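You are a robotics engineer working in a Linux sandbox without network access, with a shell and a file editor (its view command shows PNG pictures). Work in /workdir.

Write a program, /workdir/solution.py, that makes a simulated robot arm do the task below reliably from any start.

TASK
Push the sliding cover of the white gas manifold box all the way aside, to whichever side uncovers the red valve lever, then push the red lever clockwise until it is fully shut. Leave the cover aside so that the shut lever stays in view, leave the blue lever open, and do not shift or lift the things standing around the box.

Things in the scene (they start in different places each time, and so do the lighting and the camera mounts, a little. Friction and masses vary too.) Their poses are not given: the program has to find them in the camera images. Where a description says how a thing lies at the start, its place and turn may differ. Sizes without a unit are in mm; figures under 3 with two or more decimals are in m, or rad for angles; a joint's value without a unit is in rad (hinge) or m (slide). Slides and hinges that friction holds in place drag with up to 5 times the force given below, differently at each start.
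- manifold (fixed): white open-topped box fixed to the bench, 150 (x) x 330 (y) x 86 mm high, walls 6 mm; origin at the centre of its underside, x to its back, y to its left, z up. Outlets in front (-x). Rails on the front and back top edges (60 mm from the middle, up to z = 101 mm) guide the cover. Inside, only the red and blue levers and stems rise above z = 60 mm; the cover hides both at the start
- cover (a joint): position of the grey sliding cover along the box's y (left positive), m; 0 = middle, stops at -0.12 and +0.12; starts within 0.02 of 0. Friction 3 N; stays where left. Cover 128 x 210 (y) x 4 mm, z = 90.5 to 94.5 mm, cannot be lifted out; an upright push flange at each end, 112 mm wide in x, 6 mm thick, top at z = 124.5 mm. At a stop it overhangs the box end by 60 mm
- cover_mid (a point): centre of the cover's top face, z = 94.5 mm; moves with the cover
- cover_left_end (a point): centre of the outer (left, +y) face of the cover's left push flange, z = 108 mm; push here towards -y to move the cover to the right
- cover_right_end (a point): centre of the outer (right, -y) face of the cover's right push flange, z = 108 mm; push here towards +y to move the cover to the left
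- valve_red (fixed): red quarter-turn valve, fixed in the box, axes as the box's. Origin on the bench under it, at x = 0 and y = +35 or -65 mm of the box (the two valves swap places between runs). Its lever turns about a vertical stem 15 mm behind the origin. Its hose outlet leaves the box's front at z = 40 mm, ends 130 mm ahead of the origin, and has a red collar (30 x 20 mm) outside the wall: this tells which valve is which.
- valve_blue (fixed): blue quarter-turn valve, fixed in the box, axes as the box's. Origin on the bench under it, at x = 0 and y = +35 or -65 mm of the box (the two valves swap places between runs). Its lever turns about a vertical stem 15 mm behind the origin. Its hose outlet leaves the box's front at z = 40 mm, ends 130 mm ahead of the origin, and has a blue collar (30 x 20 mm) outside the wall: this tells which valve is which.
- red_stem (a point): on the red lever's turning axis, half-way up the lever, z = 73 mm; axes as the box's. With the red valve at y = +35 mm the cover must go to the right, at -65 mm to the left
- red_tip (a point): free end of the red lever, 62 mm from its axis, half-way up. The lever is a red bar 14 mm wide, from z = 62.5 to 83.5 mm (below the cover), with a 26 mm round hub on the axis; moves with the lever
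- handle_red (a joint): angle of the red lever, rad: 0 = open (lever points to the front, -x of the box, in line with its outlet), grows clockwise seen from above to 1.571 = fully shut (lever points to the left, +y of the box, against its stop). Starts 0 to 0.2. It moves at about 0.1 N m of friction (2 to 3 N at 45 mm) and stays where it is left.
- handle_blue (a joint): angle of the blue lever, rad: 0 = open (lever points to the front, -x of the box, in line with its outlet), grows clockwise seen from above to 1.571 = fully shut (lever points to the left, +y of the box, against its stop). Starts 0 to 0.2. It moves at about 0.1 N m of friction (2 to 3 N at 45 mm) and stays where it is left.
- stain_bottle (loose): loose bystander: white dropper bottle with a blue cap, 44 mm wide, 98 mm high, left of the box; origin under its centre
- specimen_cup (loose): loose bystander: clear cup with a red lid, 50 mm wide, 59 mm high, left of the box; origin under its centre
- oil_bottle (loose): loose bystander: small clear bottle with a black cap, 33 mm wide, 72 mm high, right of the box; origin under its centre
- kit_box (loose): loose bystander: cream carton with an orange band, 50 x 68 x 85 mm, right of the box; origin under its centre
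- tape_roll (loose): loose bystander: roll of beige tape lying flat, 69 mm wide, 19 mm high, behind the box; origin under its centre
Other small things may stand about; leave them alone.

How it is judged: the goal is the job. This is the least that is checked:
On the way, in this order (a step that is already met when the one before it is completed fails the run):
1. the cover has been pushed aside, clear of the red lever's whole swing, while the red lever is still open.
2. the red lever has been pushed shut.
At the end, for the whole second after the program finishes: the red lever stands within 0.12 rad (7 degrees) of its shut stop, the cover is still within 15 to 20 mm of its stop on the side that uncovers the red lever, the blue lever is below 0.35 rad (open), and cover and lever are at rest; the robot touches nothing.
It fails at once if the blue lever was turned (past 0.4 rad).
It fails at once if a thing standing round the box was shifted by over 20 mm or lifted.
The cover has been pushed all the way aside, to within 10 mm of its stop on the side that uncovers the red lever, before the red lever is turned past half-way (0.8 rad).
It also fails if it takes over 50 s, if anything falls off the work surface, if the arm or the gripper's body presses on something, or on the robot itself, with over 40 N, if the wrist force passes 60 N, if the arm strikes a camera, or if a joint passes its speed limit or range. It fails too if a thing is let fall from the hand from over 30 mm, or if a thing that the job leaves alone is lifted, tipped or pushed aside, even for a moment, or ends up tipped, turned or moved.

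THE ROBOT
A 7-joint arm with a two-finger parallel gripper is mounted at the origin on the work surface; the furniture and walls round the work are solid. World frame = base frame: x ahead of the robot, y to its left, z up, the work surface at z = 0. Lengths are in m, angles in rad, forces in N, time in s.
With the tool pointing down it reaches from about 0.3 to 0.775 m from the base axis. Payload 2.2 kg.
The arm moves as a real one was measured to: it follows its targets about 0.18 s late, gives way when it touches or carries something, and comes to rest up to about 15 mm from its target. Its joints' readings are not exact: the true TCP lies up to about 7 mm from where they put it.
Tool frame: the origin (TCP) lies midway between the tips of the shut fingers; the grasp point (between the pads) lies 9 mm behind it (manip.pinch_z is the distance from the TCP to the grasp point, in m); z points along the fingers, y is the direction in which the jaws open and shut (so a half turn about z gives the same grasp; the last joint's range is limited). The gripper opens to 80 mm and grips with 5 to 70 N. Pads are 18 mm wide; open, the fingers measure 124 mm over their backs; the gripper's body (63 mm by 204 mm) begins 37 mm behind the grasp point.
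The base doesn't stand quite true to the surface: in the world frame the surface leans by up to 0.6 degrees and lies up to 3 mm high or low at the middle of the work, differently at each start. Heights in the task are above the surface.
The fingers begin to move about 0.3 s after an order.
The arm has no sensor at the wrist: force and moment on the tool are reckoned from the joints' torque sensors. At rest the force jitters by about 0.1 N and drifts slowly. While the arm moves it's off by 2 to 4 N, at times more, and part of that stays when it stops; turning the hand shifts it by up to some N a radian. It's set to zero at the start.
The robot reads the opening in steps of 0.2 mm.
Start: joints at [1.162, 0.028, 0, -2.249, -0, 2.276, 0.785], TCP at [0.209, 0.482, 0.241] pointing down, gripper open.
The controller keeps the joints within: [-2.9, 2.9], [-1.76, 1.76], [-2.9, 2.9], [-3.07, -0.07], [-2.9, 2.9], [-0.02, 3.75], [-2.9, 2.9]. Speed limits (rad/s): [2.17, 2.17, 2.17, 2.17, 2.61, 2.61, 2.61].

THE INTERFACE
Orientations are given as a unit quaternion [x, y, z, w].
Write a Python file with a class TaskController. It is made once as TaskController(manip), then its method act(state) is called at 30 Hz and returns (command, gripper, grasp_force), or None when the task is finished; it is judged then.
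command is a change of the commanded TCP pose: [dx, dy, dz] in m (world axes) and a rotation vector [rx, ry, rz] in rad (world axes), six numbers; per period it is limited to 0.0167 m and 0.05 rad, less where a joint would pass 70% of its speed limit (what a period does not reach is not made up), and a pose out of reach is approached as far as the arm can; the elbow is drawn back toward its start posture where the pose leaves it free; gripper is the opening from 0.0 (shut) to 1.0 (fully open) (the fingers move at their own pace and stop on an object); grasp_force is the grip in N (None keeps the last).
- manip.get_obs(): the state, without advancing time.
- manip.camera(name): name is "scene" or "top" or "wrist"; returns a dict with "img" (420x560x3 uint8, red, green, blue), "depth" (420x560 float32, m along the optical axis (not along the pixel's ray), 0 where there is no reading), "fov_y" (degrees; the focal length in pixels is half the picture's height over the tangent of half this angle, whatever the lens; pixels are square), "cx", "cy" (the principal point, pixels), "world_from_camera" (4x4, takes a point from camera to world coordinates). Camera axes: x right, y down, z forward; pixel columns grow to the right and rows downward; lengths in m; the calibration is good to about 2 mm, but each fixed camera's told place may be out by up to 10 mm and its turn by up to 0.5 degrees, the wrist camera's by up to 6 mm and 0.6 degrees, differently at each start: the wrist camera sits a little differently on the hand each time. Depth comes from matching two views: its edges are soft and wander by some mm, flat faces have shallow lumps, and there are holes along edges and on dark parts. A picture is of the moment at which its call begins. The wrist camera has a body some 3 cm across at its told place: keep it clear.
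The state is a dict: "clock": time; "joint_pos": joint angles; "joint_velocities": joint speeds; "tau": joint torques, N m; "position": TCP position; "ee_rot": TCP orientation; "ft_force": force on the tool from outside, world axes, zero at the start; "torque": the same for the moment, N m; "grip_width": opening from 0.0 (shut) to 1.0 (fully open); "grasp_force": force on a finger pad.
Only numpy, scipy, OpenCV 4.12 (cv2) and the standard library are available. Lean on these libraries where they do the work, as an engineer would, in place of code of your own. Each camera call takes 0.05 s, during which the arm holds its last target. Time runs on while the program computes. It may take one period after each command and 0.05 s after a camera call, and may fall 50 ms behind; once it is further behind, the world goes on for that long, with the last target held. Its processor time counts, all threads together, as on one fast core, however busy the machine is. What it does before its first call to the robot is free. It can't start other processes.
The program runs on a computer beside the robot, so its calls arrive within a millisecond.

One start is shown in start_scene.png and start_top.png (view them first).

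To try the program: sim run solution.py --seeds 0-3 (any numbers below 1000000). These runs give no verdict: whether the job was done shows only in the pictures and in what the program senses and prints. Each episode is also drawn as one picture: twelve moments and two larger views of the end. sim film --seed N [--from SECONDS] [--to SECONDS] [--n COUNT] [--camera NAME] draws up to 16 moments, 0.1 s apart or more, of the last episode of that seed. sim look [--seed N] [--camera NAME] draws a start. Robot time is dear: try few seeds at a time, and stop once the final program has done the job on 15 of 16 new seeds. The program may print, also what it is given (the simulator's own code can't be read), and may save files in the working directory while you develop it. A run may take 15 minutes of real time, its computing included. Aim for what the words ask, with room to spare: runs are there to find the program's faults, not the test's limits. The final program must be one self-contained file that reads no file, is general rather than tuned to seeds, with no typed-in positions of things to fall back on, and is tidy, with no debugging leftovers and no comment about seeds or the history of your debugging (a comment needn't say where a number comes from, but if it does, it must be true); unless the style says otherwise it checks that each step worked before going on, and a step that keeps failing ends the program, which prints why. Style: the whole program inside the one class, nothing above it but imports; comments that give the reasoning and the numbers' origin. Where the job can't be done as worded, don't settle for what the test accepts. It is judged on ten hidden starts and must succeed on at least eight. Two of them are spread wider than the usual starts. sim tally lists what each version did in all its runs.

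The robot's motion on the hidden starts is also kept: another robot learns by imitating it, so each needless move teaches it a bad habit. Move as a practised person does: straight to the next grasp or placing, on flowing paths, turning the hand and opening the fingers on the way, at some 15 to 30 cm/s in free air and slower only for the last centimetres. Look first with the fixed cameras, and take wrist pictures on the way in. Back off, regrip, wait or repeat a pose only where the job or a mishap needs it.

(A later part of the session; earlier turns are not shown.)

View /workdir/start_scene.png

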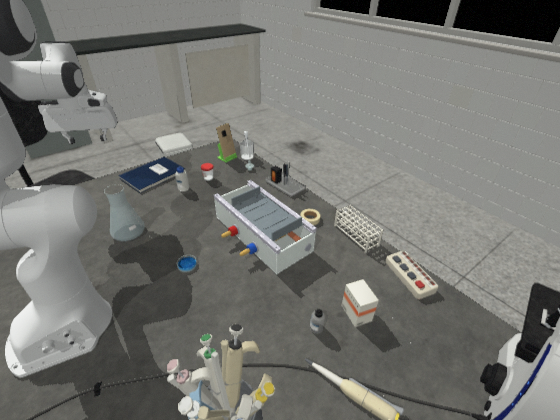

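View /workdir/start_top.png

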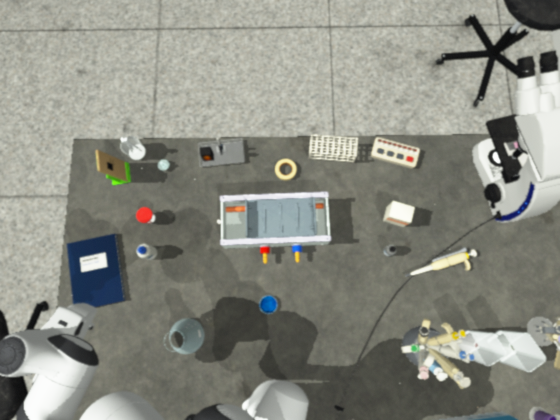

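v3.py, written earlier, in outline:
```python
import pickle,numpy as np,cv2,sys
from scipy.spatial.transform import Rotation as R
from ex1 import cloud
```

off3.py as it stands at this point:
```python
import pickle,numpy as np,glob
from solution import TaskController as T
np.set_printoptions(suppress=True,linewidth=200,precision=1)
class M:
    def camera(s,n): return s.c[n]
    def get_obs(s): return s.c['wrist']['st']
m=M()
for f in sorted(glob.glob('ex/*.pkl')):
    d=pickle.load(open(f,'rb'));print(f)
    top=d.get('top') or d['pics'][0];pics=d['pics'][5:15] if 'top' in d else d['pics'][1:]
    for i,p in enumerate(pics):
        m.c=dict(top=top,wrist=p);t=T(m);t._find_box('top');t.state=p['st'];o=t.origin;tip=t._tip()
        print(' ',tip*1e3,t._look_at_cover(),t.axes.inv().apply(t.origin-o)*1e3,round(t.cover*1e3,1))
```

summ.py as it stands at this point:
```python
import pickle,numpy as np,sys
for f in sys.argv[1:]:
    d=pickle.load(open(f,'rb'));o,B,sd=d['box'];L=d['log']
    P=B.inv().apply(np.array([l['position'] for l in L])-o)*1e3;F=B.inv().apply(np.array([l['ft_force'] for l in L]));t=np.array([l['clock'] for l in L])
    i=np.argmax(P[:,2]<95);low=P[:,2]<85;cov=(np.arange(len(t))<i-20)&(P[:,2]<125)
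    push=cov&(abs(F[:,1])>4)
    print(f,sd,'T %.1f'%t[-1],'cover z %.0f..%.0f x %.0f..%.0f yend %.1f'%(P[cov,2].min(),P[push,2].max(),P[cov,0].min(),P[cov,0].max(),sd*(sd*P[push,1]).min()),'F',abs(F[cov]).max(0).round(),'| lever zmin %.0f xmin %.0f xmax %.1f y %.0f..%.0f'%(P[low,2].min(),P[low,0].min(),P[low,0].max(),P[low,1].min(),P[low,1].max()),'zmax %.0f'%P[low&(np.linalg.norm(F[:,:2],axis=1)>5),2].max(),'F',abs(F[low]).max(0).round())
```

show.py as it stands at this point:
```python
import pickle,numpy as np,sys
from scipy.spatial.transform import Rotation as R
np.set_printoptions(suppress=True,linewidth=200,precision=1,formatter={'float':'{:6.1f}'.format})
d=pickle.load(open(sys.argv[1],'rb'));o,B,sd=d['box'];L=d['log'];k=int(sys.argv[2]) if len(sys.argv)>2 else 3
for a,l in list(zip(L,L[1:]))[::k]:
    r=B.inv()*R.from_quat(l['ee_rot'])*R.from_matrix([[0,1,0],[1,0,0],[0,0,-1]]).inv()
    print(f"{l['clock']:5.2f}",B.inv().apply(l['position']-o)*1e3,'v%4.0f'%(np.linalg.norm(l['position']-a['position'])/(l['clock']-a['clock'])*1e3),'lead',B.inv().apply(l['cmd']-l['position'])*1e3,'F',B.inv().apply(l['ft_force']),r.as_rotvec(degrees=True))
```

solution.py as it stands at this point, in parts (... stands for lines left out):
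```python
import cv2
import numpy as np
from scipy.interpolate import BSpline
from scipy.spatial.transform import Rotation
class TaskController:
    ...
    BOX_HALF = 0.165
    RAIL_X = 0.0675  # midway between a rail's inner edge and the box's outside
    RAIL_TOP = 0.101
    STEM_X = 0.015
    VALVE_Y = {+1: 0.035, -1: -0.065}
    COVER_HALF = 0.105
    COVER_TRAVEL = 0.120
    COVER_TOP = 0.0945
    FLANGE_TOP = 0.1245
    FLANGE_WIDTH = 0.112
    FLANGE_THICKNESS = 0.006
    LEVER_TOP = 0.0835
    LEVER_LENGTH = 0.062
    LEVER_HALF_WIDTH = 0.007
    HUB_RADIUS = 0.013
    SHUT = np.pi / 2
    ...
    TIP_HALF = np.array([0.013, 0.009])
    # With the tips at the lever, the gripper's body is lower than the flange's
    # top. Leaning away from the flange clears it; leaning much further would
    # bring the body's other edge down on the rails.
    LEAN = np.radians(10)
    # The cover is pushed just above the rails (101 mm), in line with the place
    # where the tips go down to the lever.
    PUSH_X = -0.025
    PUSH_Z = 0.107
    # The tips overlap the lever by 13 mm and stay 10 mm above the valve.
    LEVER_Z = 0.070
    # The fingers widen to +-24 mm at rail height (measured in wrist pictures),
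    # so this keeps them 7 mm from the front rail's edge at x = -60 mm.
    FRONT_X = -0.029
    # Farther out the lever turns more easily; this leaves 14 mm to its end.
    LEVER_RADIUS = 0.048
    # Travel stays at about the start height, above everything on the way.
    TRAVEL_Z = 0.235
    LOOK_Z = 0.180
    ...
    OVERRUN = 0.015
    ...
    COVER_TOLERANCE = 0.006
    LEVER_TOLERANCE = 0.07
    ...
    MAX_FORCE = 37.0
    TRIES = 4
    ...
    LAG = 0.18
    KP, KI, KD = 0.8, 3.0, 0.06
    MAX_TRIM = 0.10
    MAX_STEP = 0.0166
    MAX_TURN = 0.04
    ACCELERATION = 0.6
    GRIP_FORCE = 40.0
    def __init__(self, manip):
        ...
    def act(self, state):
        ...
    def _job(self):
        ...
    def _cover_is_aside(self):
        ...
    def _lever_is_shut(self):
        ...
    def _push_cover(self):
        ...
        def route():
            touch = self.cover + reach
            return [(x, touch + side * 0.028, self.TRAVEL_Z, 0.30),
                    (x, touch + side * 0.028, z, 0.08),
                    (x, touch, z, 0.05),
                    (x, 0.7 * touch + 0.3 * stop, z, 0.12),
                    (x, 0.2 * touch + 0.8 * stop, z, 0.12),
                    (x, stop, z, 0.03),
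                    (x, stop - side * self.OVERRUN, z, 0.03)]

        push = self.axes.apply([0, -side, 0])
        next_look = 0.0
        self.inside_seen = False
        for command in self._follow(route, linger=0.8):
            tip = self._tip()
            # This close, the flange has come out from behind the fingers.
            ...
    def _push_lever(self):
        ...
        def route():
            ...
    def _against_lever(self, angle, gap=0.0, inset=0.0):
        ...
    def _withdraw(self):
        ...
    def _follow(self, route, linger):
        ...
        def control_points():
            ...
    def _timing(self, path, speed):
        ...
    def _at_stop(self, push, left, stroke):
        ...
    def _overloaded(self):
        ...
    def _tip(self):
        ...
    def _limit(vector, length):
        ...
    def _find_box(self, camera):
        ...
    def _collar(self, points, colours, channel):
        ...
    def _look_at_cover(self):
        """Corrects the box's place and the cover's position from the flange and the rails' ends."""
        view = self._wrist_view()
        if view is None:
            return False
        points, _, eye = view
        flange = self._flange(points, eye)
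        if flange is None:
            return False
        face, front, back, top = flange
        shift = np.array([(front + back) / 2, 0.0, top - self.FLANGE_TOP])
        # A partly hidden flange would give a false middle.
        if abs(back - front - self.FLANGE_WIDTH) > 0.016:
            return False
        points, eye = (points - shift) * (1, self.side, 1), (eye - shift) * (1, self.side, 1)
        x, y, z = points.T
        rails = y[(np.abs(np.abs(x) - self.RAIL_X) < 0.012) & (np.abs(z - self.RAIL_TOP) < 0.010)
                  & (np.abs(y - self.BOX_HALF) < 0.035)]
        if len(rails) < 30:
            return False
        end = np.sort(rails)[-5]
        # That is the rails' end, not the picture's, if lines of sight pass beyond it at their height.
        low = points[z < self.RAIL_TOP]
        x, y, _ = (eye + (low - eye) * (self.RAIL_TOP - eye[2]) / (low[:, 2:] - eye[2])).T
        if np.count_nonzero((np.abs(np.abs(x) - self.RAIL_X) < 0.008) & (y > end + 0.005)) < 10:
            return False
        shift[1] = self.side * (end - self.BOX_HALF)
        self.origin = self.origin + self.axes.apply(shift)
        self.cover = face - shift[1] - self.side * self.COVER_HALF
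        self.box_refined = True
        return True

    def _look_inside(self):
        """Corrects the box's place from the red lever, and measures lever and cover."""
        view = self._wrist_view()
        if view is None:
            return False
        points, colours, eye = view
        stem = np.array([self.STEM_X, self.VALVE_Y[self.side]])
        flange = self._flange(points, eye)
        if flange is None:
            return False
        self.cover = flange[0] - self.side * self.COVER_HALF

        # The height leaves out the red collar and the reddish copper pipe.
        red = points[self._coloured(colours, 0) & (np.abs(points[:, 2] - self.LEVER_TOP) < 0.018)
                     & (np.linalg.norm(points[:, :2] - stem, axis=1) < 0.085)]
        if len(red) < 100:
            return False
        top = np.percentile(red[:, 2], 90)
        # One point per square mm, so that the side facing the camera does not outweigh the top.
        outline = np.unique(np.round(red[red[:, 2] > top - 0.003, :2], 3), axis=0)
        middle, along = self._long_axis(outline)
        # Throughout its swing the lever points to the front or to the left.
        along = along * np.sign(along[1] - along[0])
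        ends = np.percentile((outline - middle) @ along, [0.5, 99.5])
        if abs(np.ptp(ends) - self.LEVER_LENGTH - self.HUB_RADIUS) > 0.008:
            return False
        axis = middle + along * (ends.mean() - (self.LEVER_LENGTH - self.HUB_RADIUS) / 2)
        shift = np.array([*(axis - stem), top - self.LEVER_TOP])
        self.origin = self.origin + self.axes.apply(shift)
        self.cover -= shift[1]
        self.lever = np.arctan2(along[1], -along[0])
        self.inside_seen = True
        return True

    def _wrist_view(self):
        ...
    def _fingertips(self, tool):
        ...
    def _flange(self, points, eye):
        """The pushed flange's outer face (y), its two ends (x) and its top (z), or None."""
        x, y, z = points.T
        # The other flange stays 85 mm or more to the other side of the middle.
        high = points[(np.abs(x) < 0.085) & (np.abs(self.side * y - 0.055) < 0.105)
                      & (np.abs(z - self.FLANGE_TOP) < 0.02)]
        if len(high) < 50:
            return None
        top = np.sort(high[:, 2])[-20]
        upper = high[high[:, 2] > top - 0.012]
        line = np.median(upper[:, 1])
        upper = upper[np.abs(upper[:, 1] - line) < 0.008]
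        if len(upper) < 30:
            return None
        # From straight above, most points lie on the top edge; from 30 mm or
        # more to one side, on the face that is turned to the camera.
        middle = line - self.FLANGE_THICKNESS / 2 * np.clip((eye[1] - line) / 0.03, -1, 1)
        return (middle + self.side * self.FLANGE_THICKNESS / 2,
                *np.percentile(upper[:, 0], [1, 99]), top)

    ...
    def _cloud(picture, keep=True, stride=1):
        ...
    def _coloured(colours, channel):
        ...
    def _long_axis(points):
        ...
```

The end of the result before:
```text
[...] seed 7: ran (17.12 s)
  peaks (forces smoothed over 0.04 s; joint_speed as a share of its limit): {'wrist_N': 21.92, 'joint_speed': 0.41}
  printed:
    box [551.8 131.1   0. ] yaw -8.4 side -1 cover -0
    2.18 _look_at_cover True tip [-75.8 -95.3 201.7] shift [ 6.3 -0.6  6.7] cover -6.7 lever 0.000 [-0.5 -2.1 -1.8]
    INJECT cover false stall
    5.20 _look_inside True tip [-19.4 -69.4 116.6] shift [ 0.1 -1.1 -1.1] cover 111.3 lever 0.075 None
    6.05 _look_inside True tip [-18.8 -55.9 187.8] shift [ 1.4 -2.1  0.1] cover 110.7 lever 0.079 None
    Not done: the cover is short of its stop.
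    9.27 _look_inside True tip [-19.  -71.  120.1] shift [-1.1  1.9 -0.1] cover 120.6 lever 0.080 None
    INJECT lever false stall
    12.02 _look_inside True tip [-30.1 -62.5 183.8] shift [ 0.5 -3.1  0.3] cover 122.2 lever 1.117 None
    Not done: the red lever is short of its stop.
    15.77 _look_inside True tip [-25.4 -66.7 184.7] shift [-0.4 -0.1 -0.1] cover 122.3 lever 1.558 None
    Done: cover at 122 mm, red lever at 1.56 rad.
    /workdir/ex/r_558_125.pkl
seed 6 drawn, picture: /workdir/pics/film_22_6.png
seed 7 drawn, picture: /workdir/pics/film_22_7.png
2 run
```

```bash
cd /workdir; cat > off4.py <<'E'
import pickle,numpy as np,glob,cv2
from solution import TaskController as T
from v3 import plot
class M:
    def camera(s,n): return s.c[n]
    def get_obs(s): return s.c['wrist']['st']
m=M();d=pickle.load(open('ex/r_558_125.pkl','rb'));out=[]
for p in d['pics'][1:]:
    m.c=dict(top=d['pics'][0],wrist=p);t=T(m);t._find_box('top');t.state=p['st'];o=t.origin
    P,C,e=t._wrist_view();print(t._tip().round(3),t._look_at_cover(),t.axes.inv().apply(t.origin-o).round(3))
    H=cv2.applyColorMap(np.clip((P[:,2]-.05)/.08*255,0,255).astype('u1')[:,None],cv2.COLORMAP_TURBO)[:,0];s=np.argsort(P[:,2])
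    out.append(np.hstack([p['img'][...,::-1],plot(P[s],H[s],1,0,(-.2,.0001),(-.1,.11001),2000)[:420]]))
cv2.imwrite('a.png',np.vstack([np.hstack(out[i:i+2]) for i in(0,2,4)]))
E
python3 off4.py
```

View /workdir/a.png

```text
[-0.1 -0.1  0.2] True [ 0. -0.  0.]
[-0.  -0.1  0.1] False [0. 0. 0.]
[-0.  -0.1  0.2] False [0. 0. 0.]
[-0.  -0.1  0.1] False [0. 0. 0.]
[-0.  -0.1  0.2] False [0. 0. 0.]
[-0.  -0.1  0.2] True [0. 0. 0.]
```

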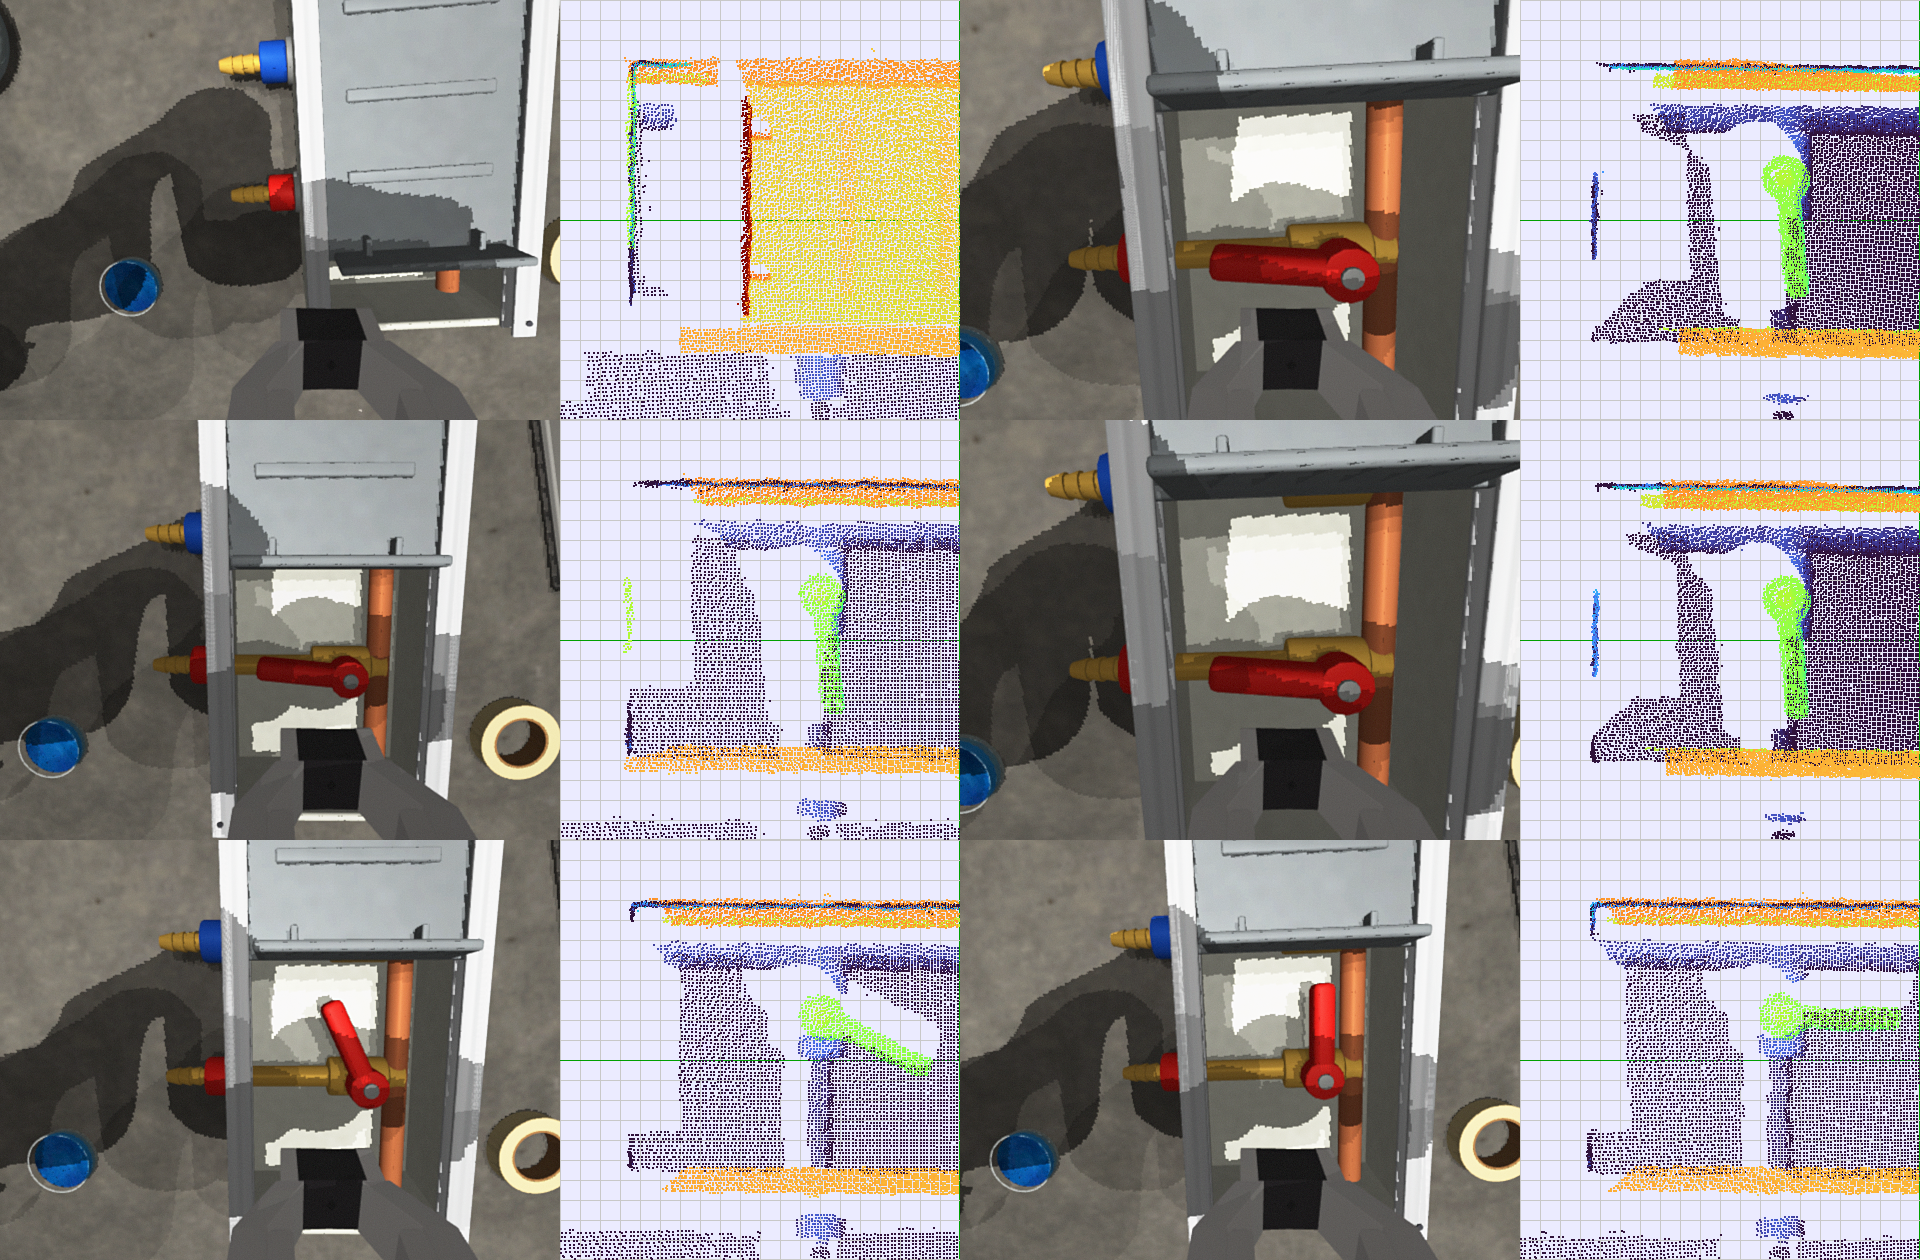

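```bash
cd /workdir; python3 - <<'E'
s=open('solution.py').read()
def rep(a,b):
    global s
    assert s.count(a)==1,a
    s=s.replace(a,b)
rep("(np.abs(np.abs(x) - self.RAIL_X) < 0.008) & (y > end + 0.005)) < 10","(np.abs(np.abs(x) - self.RAIL_X) < 0.008) & (y > end + 0.015)) < 20")
rep("< 0.065","< 0.050")
rep("# This close, the flange has come out from behind the fingers.","# This close, the flange and the box's end are both in the wrist camera's view.")
open('solution.py','w').write(s)
E
python3 off3.py | grep -E "True|ex/"; rm ex/r_*; cat solution.py hook.py > dev.py; sim run dev.py --seeds 100-107 | grep -v drawn; python3 summ.py ex/r_*
```

```text
ex/e_0.551.pkl
  [-96.7 185.2 225.5] True [5.  3.5 7.7] 17.4
  [-48.5 163.5 221.8] True [6.  2.7 6.9] 17.7
  [-26.4 156.5 220.1] True [6.  3.  6.7] 17.1
  [-26.9 155.6 214.8] True [5.8 2.7 6.6] 17.6
  [-22.6 157.7 170.2] True [4.9 4.1 6.5] 17.0
  [-20.5 157.7 109.6] True [24.8  3.2 -6.6] 19.6
  [-16.2 148.2 107. ] True [ 3.3  4.9 -3.7] 17.6
  [-14.4 128.8 104.2] True [2.7 1.8 3.6] 15.6
ex/e_0.556.pkl
  [ -57.3 -102.1  224.2] True [14.7 -0.8  6.8] 5.8
  [ -28.8 -139.9  222.2] True [14.  -5.2  6. ] 10.1
  [ -18.9 -146.4  219.1] True [14.7 -4.5  5.9] 9.7
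  [ -19.3 -145.9  214.9] True [14.  -3.9  5.6] 9.3
  [ -15.4 -146.5  171.9] True [14.4 -4.   5.7] 10.7
ex/r_558_125.pkl
  [-69.5 -95.9 208.4] True [ 6.3 -0.6  6.7] -6.7
ex/r_642_-128.pkl
  [-67.7 196.7 206.3] True [11.3 -2.9  8.4] 17.8
seed 100: ran (8.93 s)
  peaks (forces smoothed over 0.04 s; joint_speed as a share of its limit): {'wrist_N': 16.16, 'joint_speed': 0.28}
  printed:
    box [462.7 103.4   0. ] yaw -13.7 side 1 cover 8
    1.48 _look_at_cover True tip [-75.2 146.4 204.5] shift [ 8.1 18.8  5.2] cover 2.8 lever 0.000 [-4.6 -0.9 -0.7]
    4.20 _look_inside True tip [-22.4  -8.6 109.3] shift [-2.1  1.4 -1.9] cover -121.5 lever 0.110 None
    7.58 _look_inside True tip [-27.3  36.  183.6] shift [ 1.8 -0.5  0.6] cover -121.6 lever 1.576 None
    Done: cover at -122 mm, red lever at 1.58 rad.
    /workdir/ex/r_475_121.pkl
seed 101: ran (11.93 s)
  peaks (forces smoothed over 0.04 s; joint_speed as a share of its limit): {'wrist_N': 16.89, 'joint_speed': 0.45}
  printed:
    box [ 563.3 -113.8    0. ] yaw 3.2 side -1 cover -20
    3.18 _look_at_cover True tip [ -38.9 -114.7  195.1] shift [-2.9 -5.9  2.8] cover -21.0 lever 0.000 [-2.5 -0.1 -3. ]
    6.93 _look_inside True tip [-27.3 -68.4 126. ] shift [ 2.7  0.5 -0.8] cover 121.1 lever 0.175 None
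    10.58 _look_inside True tip [-29.6 -62.3 184.9] shift [-1.1 -2.   0.3] cover 121.4 lever 1.586 None
    Done: cover at 121 mm, red lever at 1.59 rad.
    /workdir/ex/r_562_-121.pkl
seed 102: ran (10.97 s)
  peaks (forces smoothed over 0.04 s; joint_speed as a share of its limit): {'wrist_N': 23.5, 'joint_speed': 0.41}
  printed:
    box [627.7 -23.1   0. ] yaw -7.5 side -1 cover 7
    2.85 _look_at_cover True tip [-53.2 -93.5 198.8] shift [-1.6 -6.3  1.5] cover -3.7 lever 0.000 [ 0.9 -1.5  5.1]
    6.17 _look_inside True tip [-20.5 -66.9 120.7] shift [ 0.3 -1.  -0.3] cover 121.0 lever 0.150 None
    9.62 _look_inside True tip [-25.1 -62.9 185.5] shift [ 0.5 -2.  -0.3] cover 121.7 lever 1.540 None
    Done: cover at 122 mm, red lever at 1.54 rad.
    /workdir/ex/r_626_-32.pkl
seed 103: ran (9.23 s)
  peaks (forces smoothed over 0.04 s; joint_speed as a share of its limit): {'wrist_N': 22.74, 'joint_speed': 0.37}
  printed:
    box [533.2 101.7   0. ] yaw 11.3 side 1 cover 19
    1.48 _look_at_cover False tip [-58.5 193.8 210.4] shift [0. 0. 0.] cover 19.1 lever 0.000 [-3.3  2.4  0. ]
    1.67 _look_at_cover False tip [-37.2 170.1 192.9] shift [0. 0. 0.] cover 19.1 lever 0.000 [-3.3  2.4  0. ]
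    1.85 _look_at_cover True tip [-26.2 175.5 167.4] shift [  2.9 -20.    2.6] cover 17.4 lever 0.000 [-3.3  2.4  0. ]
    4.37 _look_inside True tip [-20.5  -8.2 103.4] shift [-2.2  0.3 -1.9] cover -121.2 lever 0.059 None
    7.88 _look_inside True tip [-25.8  34.9 182.8] shift [ 0.4 -1.5  0.8] cover -120.8 lever 1.586 None
    Done: cover at -121 mm, red lever at 1.59 rad.
    /workdir/ex/r_539_81.pkl
seed 104: ran (9.7 s)
  peaks (forces smoothed over 0.04 s; joint_speed as a share of its limit): {'wrist_N': 24.09, 'joint_speed': 0.29}
  printed:
    box [530.  -24.9   0. ] yaw -13.3 side 1 cover 21
    1.92 _look_at_cover True tip [-82.8 182.8 200.3] shift [14.3  3.1  6.2] cover 9.7 lever 0.000 [-3.8 -2.2 -1.3]
    4.97 _look_inside True tip [-20.9 -10.2 108.1] shift [ 0.2 -0.9 -2.6] cover -121.2 lever -0.009 None
    8.35 _look_inside True tip [-26.1  37.1 184.3] shift [ 1.9 -1.4  0.8] cover -122.0 lever 1.526 None
    Done: cover at -122 mm, red lever at 1.53 rad.
    /workdir/ex/r_546_-28.pkl
seed 105: ran (10.43 s)
  peaks (forces smoothed over 0.04 s; joint_speed as a share of its limit): {'wrist_N': 20.8, 'joint_speed': 0.42}
  printed:
    box [585.5 154.6   0. ] yaw -1.7 side -1 cover -1
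    2.28 _look_at_cover True tip [-56.  -97.9 197.1] shift [-2.4 -8.3  6.7] cover -15.4 lever 0.000 [ 0.6  4.6 -1.5]
    5.63 _look_inside True tip [-18.6 -67.5 120.3] shift [-1.5 -1.9 -0.8] cover 119.6 lever 0.009 None
    9.08 _look_inside True tip [-25.2 -64.2 184.7] shift [-0.2 -2.5  0.1] cover 121.3 lever 1.540 None
    Done: cover at 121 mm, red lever at 1.54 rad.
    /workdir/ex/r_581_142.pkl
seed 106: ran (9.47 s)
  peaks (forces smoothed over 0.04 s; joint_speed as a share of its limit): {'wrist_N': 22.43, 'joint_speed': 0.3}
  printed:
    box [613.7   4.2   0. ] yaw 0.6 side 1 cover -14
    2.05 _look_at_cover True tip [-74.3 157.  199.2] shift [11.8  1.9  6.2] cover -17.3 lever 0.000 [-0.6  0.9 -1.6]
    4.63 _look_inside True tip [-22.4  -7.8 108.1] shift [-2.7 -1.  -1.9] cover -122.1 lever 0.079 None
    8.12 _look_inside True tip [-26.   33.9 183.5] shift [ 0.6 -0.5  0.3] cover -122.0 lever 1.604 None
    Done: cover at -122 mm, red lever at 1.60 rad.
    /workdir/ex/r_623_5.pkl
seed 107: ran (11.53 s)
  peaks (forces smoothed over 0.04 s; joint_speed as a share of its limit): {'wrist_N': 20.07, 'joint_speed': 0.46}
  printed:
    box [499.6 -17.2   0. ] yaw 8.3 side -1 cover -18
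    2.78 _look_at_cover True tip [ -39.9 -117.   198.9] shift [0.7 0.8 3. ] cover -17.6 lever 0.000 [-0.9  1.3  1.7]
    6.50 _look_inside True tip [-26.  -69.2 124.8] shift [ 2.3  1.2 -0.2] cover 121.5 lever 0.162 None
    10.18 _look_inside True tip [-29.4 -63.1 184.5] shift [-0.7 -2.   0. ] cover 122.2 lever 1.590 None
    Done: cover at 122 mm, red lever at 1.59 rad.
    /workdir/ex/r_502_-17.pkl
8 run
ex/r_475_121.pkl 1 T 7.6 cover z 101..109 x -24..-18 yend -8.1 F [ 3. 16.  7.] | lever zmin 67 xmin -28 xmax -8.6 y 13..71 zmax 71 F [17. 15. 12.]
ex/r_502_-17.pkl -1 T 10.2 cover z 99..108 x -23..-20 yend 10.1 F [12. 14.  7.] | lever zmin 66 xmin -24 xmax -3.8 y -89..-24 zmax 83 F [16. 18.  6.]
ex/r_539_81.pkl 1 T 7.9 cover z 102..103 x -21..-18 yend -6.7 F [ 5. 24.  7.] | lever zmin 68 xmin -29 xmax -6.1 y 15..71 zmax 73 F [22. 19. 10.]
ex/r_546_-28.pkl 1 T 8.3 cover z 102..107 x -23..-20 yend -8.8 F [ 6. 14.  7.] | lever zmin 67 xmin -30 xmax -9.5 y 11..67 zmax 71 F [24. 22. 11.]
ex/r_562_-121.pkl -1 T 10.6 cover z 99..106 x -24..-19 yend 10.3 F [ 5. 16.  6.] | lever zmin 65 xmin -23 xmax -4.6 y -89..-20 zmax 73 F [20. 13.  4.]
ex/r_581_142.pkl -1 T 9.1 cover z 103..107 x -25..-17 yend 7.3 F [ 5. 16.  5.] | lever zmin 69 xmin -30 xmax -7.5 y -93..-27 zmax 70 F [22. 19. 11.]
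ex/r_623_5.pkl 1 T 8.1 cover z 103..108 x -23..-16 yend -7.1 F [3. 7. 6.] | lever zmin 67 xmin -29 xmax -5.4 y 14..68 zmax 74 F [22. 22. 10.]
ex/r_626_-32.pkl -1 T 9.6 cover z 101..103 x -21..-19 yend 8.5 F [ 5. 17.  6.] | lever zmin 69 xmin -29 xmax -8.1 y -87..-28 zmax 71 F [21. 19.  9.]
```

```bash
cd /workdir; python3 show.py ex/r_502_-17.pkl | tail -76
```

```bash
cd /workdir; sim film --seed 104 --from 4.6 --to 7.8 --n 12 --camera wrist
```

```text
 2.58 [ -54.4  -68.8  208.0] v 255 lead [  22.2  -54.1  -15.8] F [   4.0    2.0    1.2] [   9.2   -1.2   -5.4]
 2.68 [ -47.8  -92.8  203.8] v 254 lead [  21.0  -47.4  -19.3] F [   5.6    1.2    0.0] [   9.3   -1.2   -4.5]
 2.78 [ -41.5 -116.1  199.0] v 238 lead [  19.2  -38.2  -23.1] F [   2.9    4.2    0.0] [   9.2   -1.2   -3.7]
 2.93 [ -33.7 -142.0  188.5] v 160 lead [  16.8  -29.3  -26.7] F [   4.8    1.4    1.7] [   8.9   -0.8   -2.6]
 3.03 [ -28.7 -153.9  180.0] v 158 lead [  10.8  -17.7  -28.7] F [   4.5    4.0    2.0] [   8.9   -0.6   -2.0]
 3.13 [ -25.4 -163.8  168.9] v 146 lead [   6.3    0.6  -22.2] F [   4.5    2.8    1.9] [   8.9   -0.2   -1.6]
 3.23 [ -25.7 -166.4  156.8] v 116 lead [   8.0    5.0  -25.8] F [   5.2    1.0   -0.4] [   9.1    0.6   -1.4]
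 3.33 [ -24.6 -162.9  146.8] v 108 lead [   3.6    1.1  -33.0] F [   4.5    2.7    1.3] [   9.3    1.0   -1.2]
 3.43 [ -21.6 -159.2  135.9] v 126 lead [  -3.2    1.3  -30.0] F [   4.7    2.4    1.4] [   9.4    0.9   -0.9]
 3.53 [ -20.9 -158.0  122.7] v 134 lead [  -4.3    7.9  -17.3] F [   6.6    1.1   -1.5] [   9.3    1.0   -0.8]
 3.63 [ -22.4 -156.5  111.3] v 102 lead [  -2.2   13.5   -9.3] F [   4.2    1.9   -0.9] [   9.2    1.3   -0.8]
 3.73 [ -22.8 -151.9  105.1] v  73 lead [  -3.9   15.9   -2.5] F [   2.4    1.2   -0.2] [   9.3    1.4   -0.5]
 3.83 [ -21.7 -145.9  101.4] v  70 lead [  -7.3   18.5    5.9] F [   6.6    3.0    1.8] [   9.4    1.3   -0.0]
 3.93 [ -21.1 -139.4   99.1] v  71 lead [  -8.9   19.2   10.5] F [   6.1    0.8   -1.5] [   9.6    1.2    0.4]
 4.03 [ -20.9 -131.7   99.6] v  81 lead [ -11.1   18.6   10.3] F [   3.8    2.7    1.0] [   9.9    0.9    0.6]
 4.13 [ -21.0 -126.0  101.3] v  30 lead [ -11.2   26.4    8.4] F [   6.5   -3.1   -6.3] [   9.9    0.6    0.5]
 4.23 [ -21.0 -124.3  101.4] v  27 lead [ -12.1   41.5    9.3] F [   5.0   -6.1   -1.9] [   9.4    0.1    0.3]
 4.33 [ -20.7 -116.5  101.4] v 104 lead [ -13.0   44.1    9.5] F [   5.3   -5.3   -2.8] [   9.2   -0.1    0.1]
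 4.43 [ -20.3 -103.1  101.4] v 141 lead [ -14.1   39.8    9.9] F [   8.2   -5.5   -3.9] [   9.3   -0.1    0.1]
 4.53 [ -19.9  -90.0  101.4] v 125 lead [ -15.2   39.3   10.2] F [   7.1   -3.4   -7.3] [   9.3   -0.1    0.2]
 4.63 [ -19.6  -78.5  101.4] v 113 lead [ -16.1   41.9   10.4] F [   7.6   -5.2   -5.7] [   9.3   -0.2    0.1]
 4.73 [ -19.5  -66.7  101.7] v 122 lead [ -16.5   42.7   10.2] F [   8.6   -4.3   -4.2] [   9.4   -0.3    0.1]
 4.83 [ -19.7  -54.0  102.2] v 128 lead [ -16.5   41.4    9.5] F [   8.3   -4.3   -5.5] [   9.5   -0.3    0.0]
 4.93 [ -19.9  -41.4  102.7] v 125 lead [ -16.4   39.2    8.8] F [   9.1   -3.0   -4.6] [   9.6   -0.4    0.0]
 5.03 [ -20.1  -29.4  103.2] v 117 lead [ -16.6   36.1    8.3] F [   9.2   -4.6   -4.3] [   9.6   -0.4    0.0]
 5.13 [ -20.2  -18.5  103.5] v 104 lead [ -16.7   33.0    7.9] F [  11.0   -3.8   -4.0] [   9.7   -0.5    0.0]
 5.23 [ -20.5   -9.0  103.9] v  90 lead [ -16.6   29.3    7.5] F [   8.6   -4.2   -2.6] [   9.7   -0.5    0.0]
 5.33 [ -20.7   -1.2  104.2] v  73 lead [ -16.4   25.2    7.0] F [   7.8   -5.0   -4.5] [   9.8   -0.6   -0.0]
 5.43 [ -21.0    4.9  104.6] v  54 lead [ -16.3   22.8    6.6] F [   9.1   -3.2   -4.3] [   9.8   -0.6   -0.0]
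 5.53 [ -21.3    9.3  104.8] v  40 lead [ -16.1   21.9    6.4] F [   8.4   -4.6   -4.0] [   9.8   -0.6   -0.1]
 5.63 [ -21.3    9.8  104.8] v   5 lead [ -16.7   29.3    6.4] F [  10.3   -9.7   -5.5] [   9.6   -0.8   -0.2]
 5.73 [ -21.3   10.1  104.8] v   2 lead [ -12.1   19.0    8.1] F [  10.9  -14.0   -3.7] [   9.4   -0.9   -0.4]
 5.83 [ -21.3    9.8  104.9] v  10 lead [  -4.9   -1.9   10.0] F [  10.9   -7.3   -4.4] [   9.1   -1.1   -0.5]
 5.93 [ -21.7    9.0  105.3] v  14 lead [  -1.3  -20.2   13.2] F [   7.6    1.0   -1.5] [   9.2   -1.0   -0.6]
 6.03 [ -23.1    5.5  107.0] v  65 lead [   2.0  -30.4   13.1] F [   5.1    5.1    0.1] [   9.4   -0.6   -0.7]
 6.13 [ -22.0   -4.9  111.0] v 131 lead [  -1.8  -38.6   12.0] F [   4.0    3.9    1.0] [   9.5   -0.4   -1.2]
 6.23 [ -21.1  -19.6  115.0] v 165 lead [  -3.5  -43.4   10.6] F [   3.2    0.8    1.1] [   9.6   -0.5   -1.5]
 6.33 [ -22.4  -38.0  118.8] v 198 lead [  -1.3  -37.5    5.3] F [   4.6    3.3    0.9] [   9.6   -0.5   -1.7]
 6.43 [ -24.3  -56.9  122.7] v 185 lead [   1.6  -28.4   -3.9] F [   5.7    3.3   -0.8] [   9.6   -0.6   -1.9]
 6.58 [ -26.0  -77.0  125.3] v 119 lead [   4.7  -23.8  -22.2] F [   5.7    2.4    0.6] [   9.7   -0.9   -2.0]
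 6.68 [ -26.6  -85.6  122.1] v  91 lead [   6.7  -16.4  -29.1] F [   4.5    4.1   -0.2] [   9.7   -0.9   -1.9]
 6.78 [ -27.6  -93.1  113.9] v 122 lead [  11.3    0.5  -31.9] F [   3.8    2.6    1.2] [   9.7   -0.3   -1.7]
 6.88 [ -27.4  -96.3  102.0] v 126 lead [  10.8    6.9  -26.4] F [   4.5    1.1    2.0] [   9.6    0.2   -1.5]
 6.98 [ -25.5  -92.7   89.4] v 134 lead [   7.1    1.0  -16.1] F [   4.8    1.4    1.1] [   9.4    0.6   -1.1]
 7.08 [ -24.2  -88.0   79.5] v  93 lead [   4.6   -2.4   -7.9] F [   5.4    2.6    0.4] [   9.3    0.9   -0.6]
 7.18 [ -24.1  -86.5   74.1] v  40 lead [   3.6    0.6   -6.7] F [   4.4    4.6    0.8] [   9.3    1.0   -0.5]
 7.28 [ -24.1  -86.3   72.1] v  15 lead [   1.1    7.0   -8.3] F [   4.7    3.0    0.9] [   9.3    1.0   -0.5]
 7.38 [ -23.2  -84.7   70.5] v  31 lead [  -3.6   11.9   -4.6] F [   3.6    3.1    1.3] [   9.4    0.9   -0.4]
 7.48 [ -22.3  -80.7   68.7] v  51 lead [  -8.2   12.5   -1.1] F [   4.6   -0.3   -0.4] [   9.4    0.8    0.0]
 7.58 [ -22.8  -75.6   67.0] v  55 lead [  -9.5   12.7    2.9] F [   3.0    0.3   -0.5] [   9.5    0.9    0.5]
 7.68 [ -23.2  -74.5   66.7] v  15 lead [  -9.4   25.1    2.7] F [   6.4   -0.9   -0.6] [   9.3    0.6    0.5]
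 7.78 [ -23.1  -73.8   66.6] v   7 lead [ -10.4   37.4    3.6] F [   5.3   -6.3    2.7] [   9.1    0.2    0.5]
 7.88 [ -23.1  -73.0   66.6] v  13 lead [  -9.7   52.7    3.6] F [   8.2  -11.8    1.3] [   8.7   -0.3    0.2]
 7.98 [ -23.1  -68.3   66.6] v  66 lead [  -5.8   59.1    3.7] F [   5.4  -14.5    1.0] [   8.5   -0.6   -0.1]
 8.08 [ -21.3  -59.7   66.6] v  93 lead [  -2.1   56.4    4.1] F [   5.1  -14.6   -2.5] [   8.4   -0.9   -0.4]
 8.18 [ -18.6  -51.5   66.5] v  85 lead [   4.8   52.3    4.3] F [  -0.4  -15.2    2.4] [   8.4   -1.0   -0.6]
 8.28 [ -17.3  -42.3   66.4] v  98 lead [  15.6   39.0    4.7] F [  -2.4   -9.1    2.0] [   8.6   -0.9   -0.6]
 8.38 [ -15.1  -32.7   66.4] v  93 lead [  22.3   21.7    4.9] F [  -1.4   -8.1    1.5] [   8.9   -0.7   -0.5]
 8.48 [ -12.7  -26.6   67.4] v  53 lead [  25.8   13.3    2.8] F [  -1.1   -6.2   -1.5] [   9.1   -0.4   -0.4]
 8.58 [ -10.3  -24.9   68.3] v  25 lead [  28.6   12.1    2.6] F [  -3.1   -3.2   -4.2] [   9.5   -0.1   -0.2]
 8.68 [  -7.2  -24.2   68.2] v  36 lead [  29.2    9.9    3.2] F [  -4.4   -2.8   -1.9] [   9.7    0.3   -0.1]
 8.78 [  -4.9  -23.6   68.3] v  19 lead [  32.6    8.1    3.3] F [ -10.2   -4.5    1.7] [   9.9    0.6   -0.2]
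 8.88 [  -4.9  -23.6   68.5] v   3 lead [  40.6    8.1    3.1] F [ -11.3   -3.2    0.1] [  10.0    1.1   -0.2]
 8.98 [  -4.7  -23.6   68.6] v   3 lead [  18.0    3.5    8.6] F [ -15.6   -3.7    3.2] [  10.2    1.7   -0.2]
 9.08 [  -5.3  -24.0   68.7] v   7 lead [   4.5    1.8   15.3] F [  -7.6    2.8    2.2] [  10.3    2.1   -0.3]
 9.18 [  -5.7  -24.0   69.0] v   9 lead [  -4.9   -0.6   26.0] F [  -0.4    2.9   -3.6] [  10.3    2.1   -0.3]
 9.28 [  -5.0  -24.2   72.3] v  53 lead [ -16.9   -1.7   41.6] F [   2.7    3.3   -2.3] [  10.3    1.8   -0.3]
 9.38 [  -3.8  -25.9   82.8] v 132 lead [ -24.4    0.8   49.0] F [   5.6    3.0   -3.1] [  10.1    0.9   -0.3]
 9.48 [  -6.4  -27.1  100.1] v 195 lead [ -23.2   -2.0   44.6] F [   4.1    3.0   -0.3] [  10.1    0.2   -0.4]
 9.58 [ -10.2  -27.7  120.8] v 212 lead [ -19.7   -5.3   35.3] F [   3.7   -0.1    0.1] [  10.3   -0.2   -0.3]
 9.68 [ -13.3  -29.5  139.5] v 177 lead [ -17.3  -11.0   33.8] F [   5.5    0.8   -1.6] [  10.4   -0.6   -0.1]
 9.78 [ -16.0  -32.8  155.0] v 156 lead [ -16.1  -16.5   27.5] F [   3.6    3.4   -0.6] [  10.4   -0.7    0.0]
 9.88 [ -19.6  -38.7  168.4] v 148 lead [ -12.8  -22.0   18.3] F [   3.4    1.9   -0.1] [  10.3   -0.7   -0.0]
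 9.98 [ -23.7  -47.0  178.4] v 131 lead [  -8.0  -21.3    7.2] F [   3.9    2.6    0.1] [  10.2   -0.7   -0.5]
10.08 [ -27.4  -56.3  183.6] v 104 lead [  -2.4  -11.1    1.1] F [   5.2    2.5    1.9] [  10.0   -0.7   -1.1]
10.18 [ -29.4  -63.1  184.5] v  53 lead [   1.0   -1.1   -0.1] F [   4.2    2.1   -0.6] [   9.9   -0.7   -1.6]
```

```text
picture: /workdir/pics/part_0_104.png
```

View /workdir/pics/part_0_104.png

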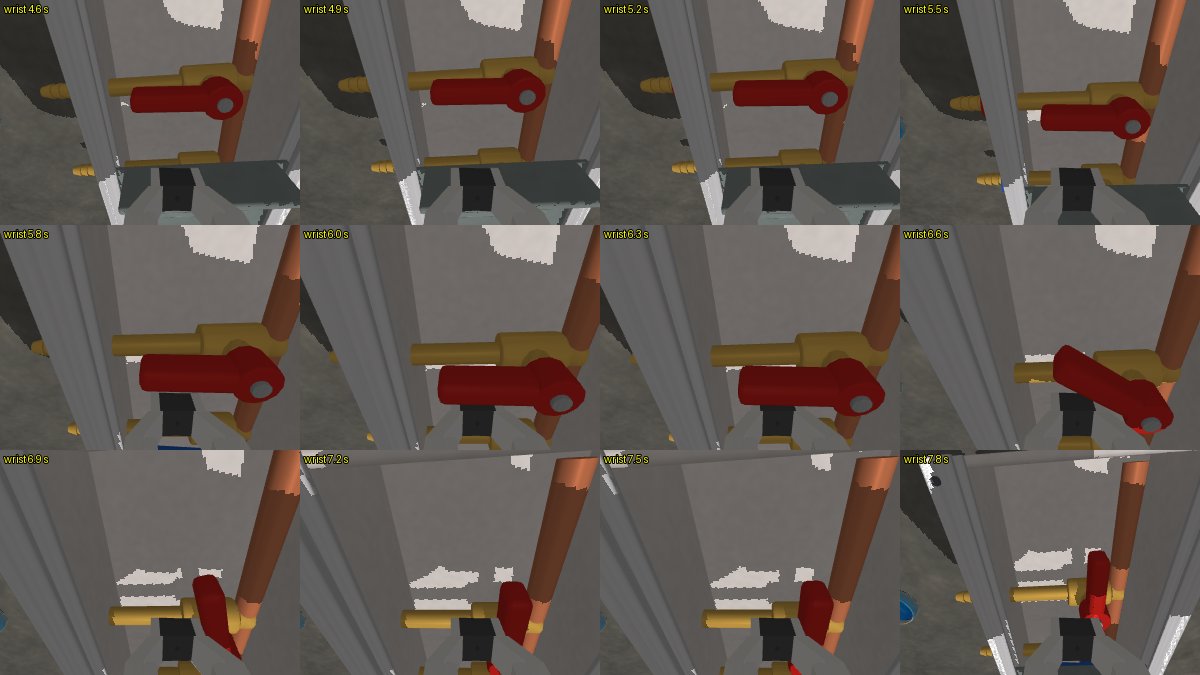

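```bash
cd /workdir; python3 - <<'E'
s=open('solution.py').read()
def rep(a,b):
    global s
    assert s.count(a)==1,a
    s=s.replace(a,b)
rep('''        face, front, back, top = flange
        shift = np.array([(front + back) / 2, 0.0, top - self.FLANGE_TOP])
        # A partly hidden flange would give a false middle.
        if abs(back - front - self.FLANGE_WIDTH) > 0.016:
            return False
''','''        face, back, top, _ = flange
        # The fingers may hide what is in front, so the flange's back end and the back
        # rail are used. The flange was measured to look 3 mm short at either end.
        shift = np.array([back + 0.003 - self.FLANGE_WIDTH / 2, 0.0, top - self.FLANGE_TOP])
''')
rep("(np.abs(np.abs(x) - self.RAIL_X) < 0.012)","(np.abs(x - self.RAIL_X) < 0.012)")
rep("(np.abs(np.abs(x) - self.RAIL_X) < 0.008)","(np.abs(x - self.RAIL_X) < 0.008)")
rep("rails = y[","rail = y[");rep("len(rails) < 30","len(rail) < 15");rep("np.sort(rails)[-5]","np.sort(rail)[-3]")
rep("""rail = y[(np.abs(x - self.RAIL_X) < 0.012) & (np.abs(z - self.RAIL_TOP) < 0.010)
                  &""","""rail = y[(np.abs(x - self.RAIL_X) < 0.012) & (np.abs(z - self.RAIL_TOP) < 0.010)
                 &""")
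rep("(y > end + 0.015)) < 20","(y > end + 0.015)) < 10")
rep("That is the rails' end, not the picture's, if lines of sight pass beyond it at their height.","That is the rail's end, not the picture's, if lines of sight pass beyond it at its height.")
rep("from the flange and the rails' ends.","from the flange and a rail's end.")
rep("        self.cover = flange[0] - self.side * self.COVER_HALF\n","        face, _, _, skew = flange\n        self.cover = face - self.side * self.COVER_HALF\n")
rep("        self.lever = np.arctan2(along[1], -along[0])\n","""        # The flange shows the box's true x axis, which the fixed camera gave to some 2 degrees.
        self.lever = np.arctan2(along[1], -along[0]) + skew
""")
rep('''"""The pushed flange's outer face (y), its two ends (x) and its top (z), or None."""''','''"""The pushed flange's outer face (y), back end (x), top (z) and turn about z, or None."""''')
rep('''        return (middle + self.side * self.FLANGE_THICKNESS / 2,
                *np.percentile(upper[:, 0], [1, 99]), top)''','''        skew = np.polyfit(upper[:, 0], upper[:, 1], 1)[0] if np.std(upper[:, 0]) > 0.02 else 0.0
        return (middle + self.side * self.FLANGE_THICKNESS / 2,
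                np.percentile(upper[:, 0], 99), top, skew)''')
rep("PUSH_Z = 0.107","PUSH_Z = 0.109")
rep("""by 13 mm and stay 10 mm above the valve.
    LEVER_Z = 0.070""","""by 12 mm and stay 11 mm above the valve.
    LEVER_Z = 0.071""")
open('solution.py','w').write(s)
E
cat > off5.py <<'E'
import pickle,numpy as np,glob
from solution import TaskController as T
np.set_printoptions(suppress=True,linewidth=200,precision=1)
class M:
    def camera(s,n): return s.c[n]
    def get_obs(s): return s.c['wrist']['st']
m=M()
for f in sorted(glob.glob('ex/r_*.pkl')):
    d=pickle.load(open(f,'rb'));pics=d['pics'];t=T(m);m.c=dict(top=pics[0]);t._find_box('top');r=[]
    for p in pics[1:]:
        m.c=dict(wrist=p);t.state=p['st'];o=t.origin
        ok=t._look_inside() if t.box_refined and p['st']['clock']>4 else t._look_at_cover()
        r.append(f"{ok} {t.axes.inv().apply(t.origin-o)*1e3} {t.cover*1e3:.0f} {t.lever:.3f}")
    print(f,'Fmax %.0f'%max(np.linalg.norm(l['ft_force']) for l in d['log']),' | '.join(r))
E
python3 off5.py; python3 off3.py | grep -A12 "ex/e_"|head -24
```

```text
ex/r_475_121.pkl Fmax 20 True [ 8.7 18.6  5.2] 3 0.000 | True [-2.9  1.5 -1.9] -122 0.115 | True [ 1.8 -0.5  0.6] -122 1.580
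ex/r_502_-17.pkl Fmax 19 True [0.3 0.7 3. ] -17 0.000 | True [ 3.1  1.2 -0.2] 122 0.147 | True [-1. -2.  0.] 122 1.579
ex/r_539_81.pkl Fmax 25 True [  4.1 -21.6   3.2] 18 0.000 | True [ 0.3  0.5 -0.5] 18 0.000 | True [-1.2  0.5 -0.2] 18 0.000 | True [-2.8  0.9 -1.9] -121 0.054 | True [ 0.8 -1.5  0.8] -121 1.575
ex/r_546_-28.pkl Fmax 28 True [14.6  3.1  6.2] 10 0.000 | True [-0.2 -0.8 -2.6] -121 -0.010 | True [ 1.9 -1.4  0.8] -122 1.569
ex/r_562_-121.pkl Fmax 20 True [-3.8 -5.6  2.8] -21 0.000 | True [ 3.7  0.3 -0.8] 121 0.174 | True [-1.2 -2.   0.3] 121 1.583
ex/r_581_142.pkl Fmax 25 True [-3.4 -8.5  6.7] -15 0.000 | True [-0.  -1.8 -0.8] 120 0.051 | True [-0.6 -2.5  0.1] 121 1.584
ex/r_623_5.pkl Fmax 25 True [12.1 -2.6  6.2] -13 0.000 | True [-3.2  3.7 -1.9] -122 0.049 | True [ 0.8 -0.6  0.3] -122 1.574
ex/r_626_-32.pkl Fmax 24 True [-1.9 -6.6  1.5] -3 0.000 | True [ 0.3 -0.8 -0.3] 121 0.182 | True [ 0.7 -2.  -0.3] 122 1.568
ex/e_0.551.pkl
  [-162.5  216.2  229.6] False [0. 0. 0.] 24.9
  [-96.7 185.2 225.5] True [5.2 3.7 7.7] 17.3
  [-48.5 163.5 221.8] True [6.1 2.8 6.9] 17.6
  [-26.4 156.5 220.1] True [5.1 3.1 6.7] 17.1
  [-26.9 155.6 214.8] True [5.7 2.8 6.6] 17.5
  [-22.6 157.7 170.2] True [4.5 4.1 6.5] 16.9
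  [-20.7 157.8 120.4] False [0. 0. 0.] 24.9
  [-20.5 157.7 109.6] False [0. 0. 0.] 24.9
  [-16.2 148.2 107. ] False [0. 0. 0.] 24.9
  [-14.4 128.8 104.2] False [0. 0. 0.] 24.9
ex/e_0.556.pkl
  [-268.3  201.9  232. ] False [0. 0. 0.] 14.5
  [-205.6  113.6  229.1] False [0. 0. 0.] 14.5
  [-155.    27.4  227.4] False [0. 0. 0.] 14.5
  [-101.7  -44.8  226.6] False [0. 0. 0.] 14.5
  [ -57.3 -102.1  224.2] True [14.  -1.8  6.8] 6.7
  [ -28.8 -139.9  222.2] True [12.6 -3.   6. ] 7.9
  [ -18.9 -146.4  219.1] True [14.4 -3.2  5.9] 8.3
  [ -19.3 -145.9  214.9] True [13.5 -2.6  5.6] 8.0
  [ -15.4 -146.5  171.9] True [14.2 -2.2  5.7] 8.9
  [ -14.9 -147.   121. ] True [-2.  -0.8  6.1] 8.8
ex/r_475_121.pkl
  [-67.2 165.2 209.7] True [ 8.7 18.6  5.2] 2.9
```

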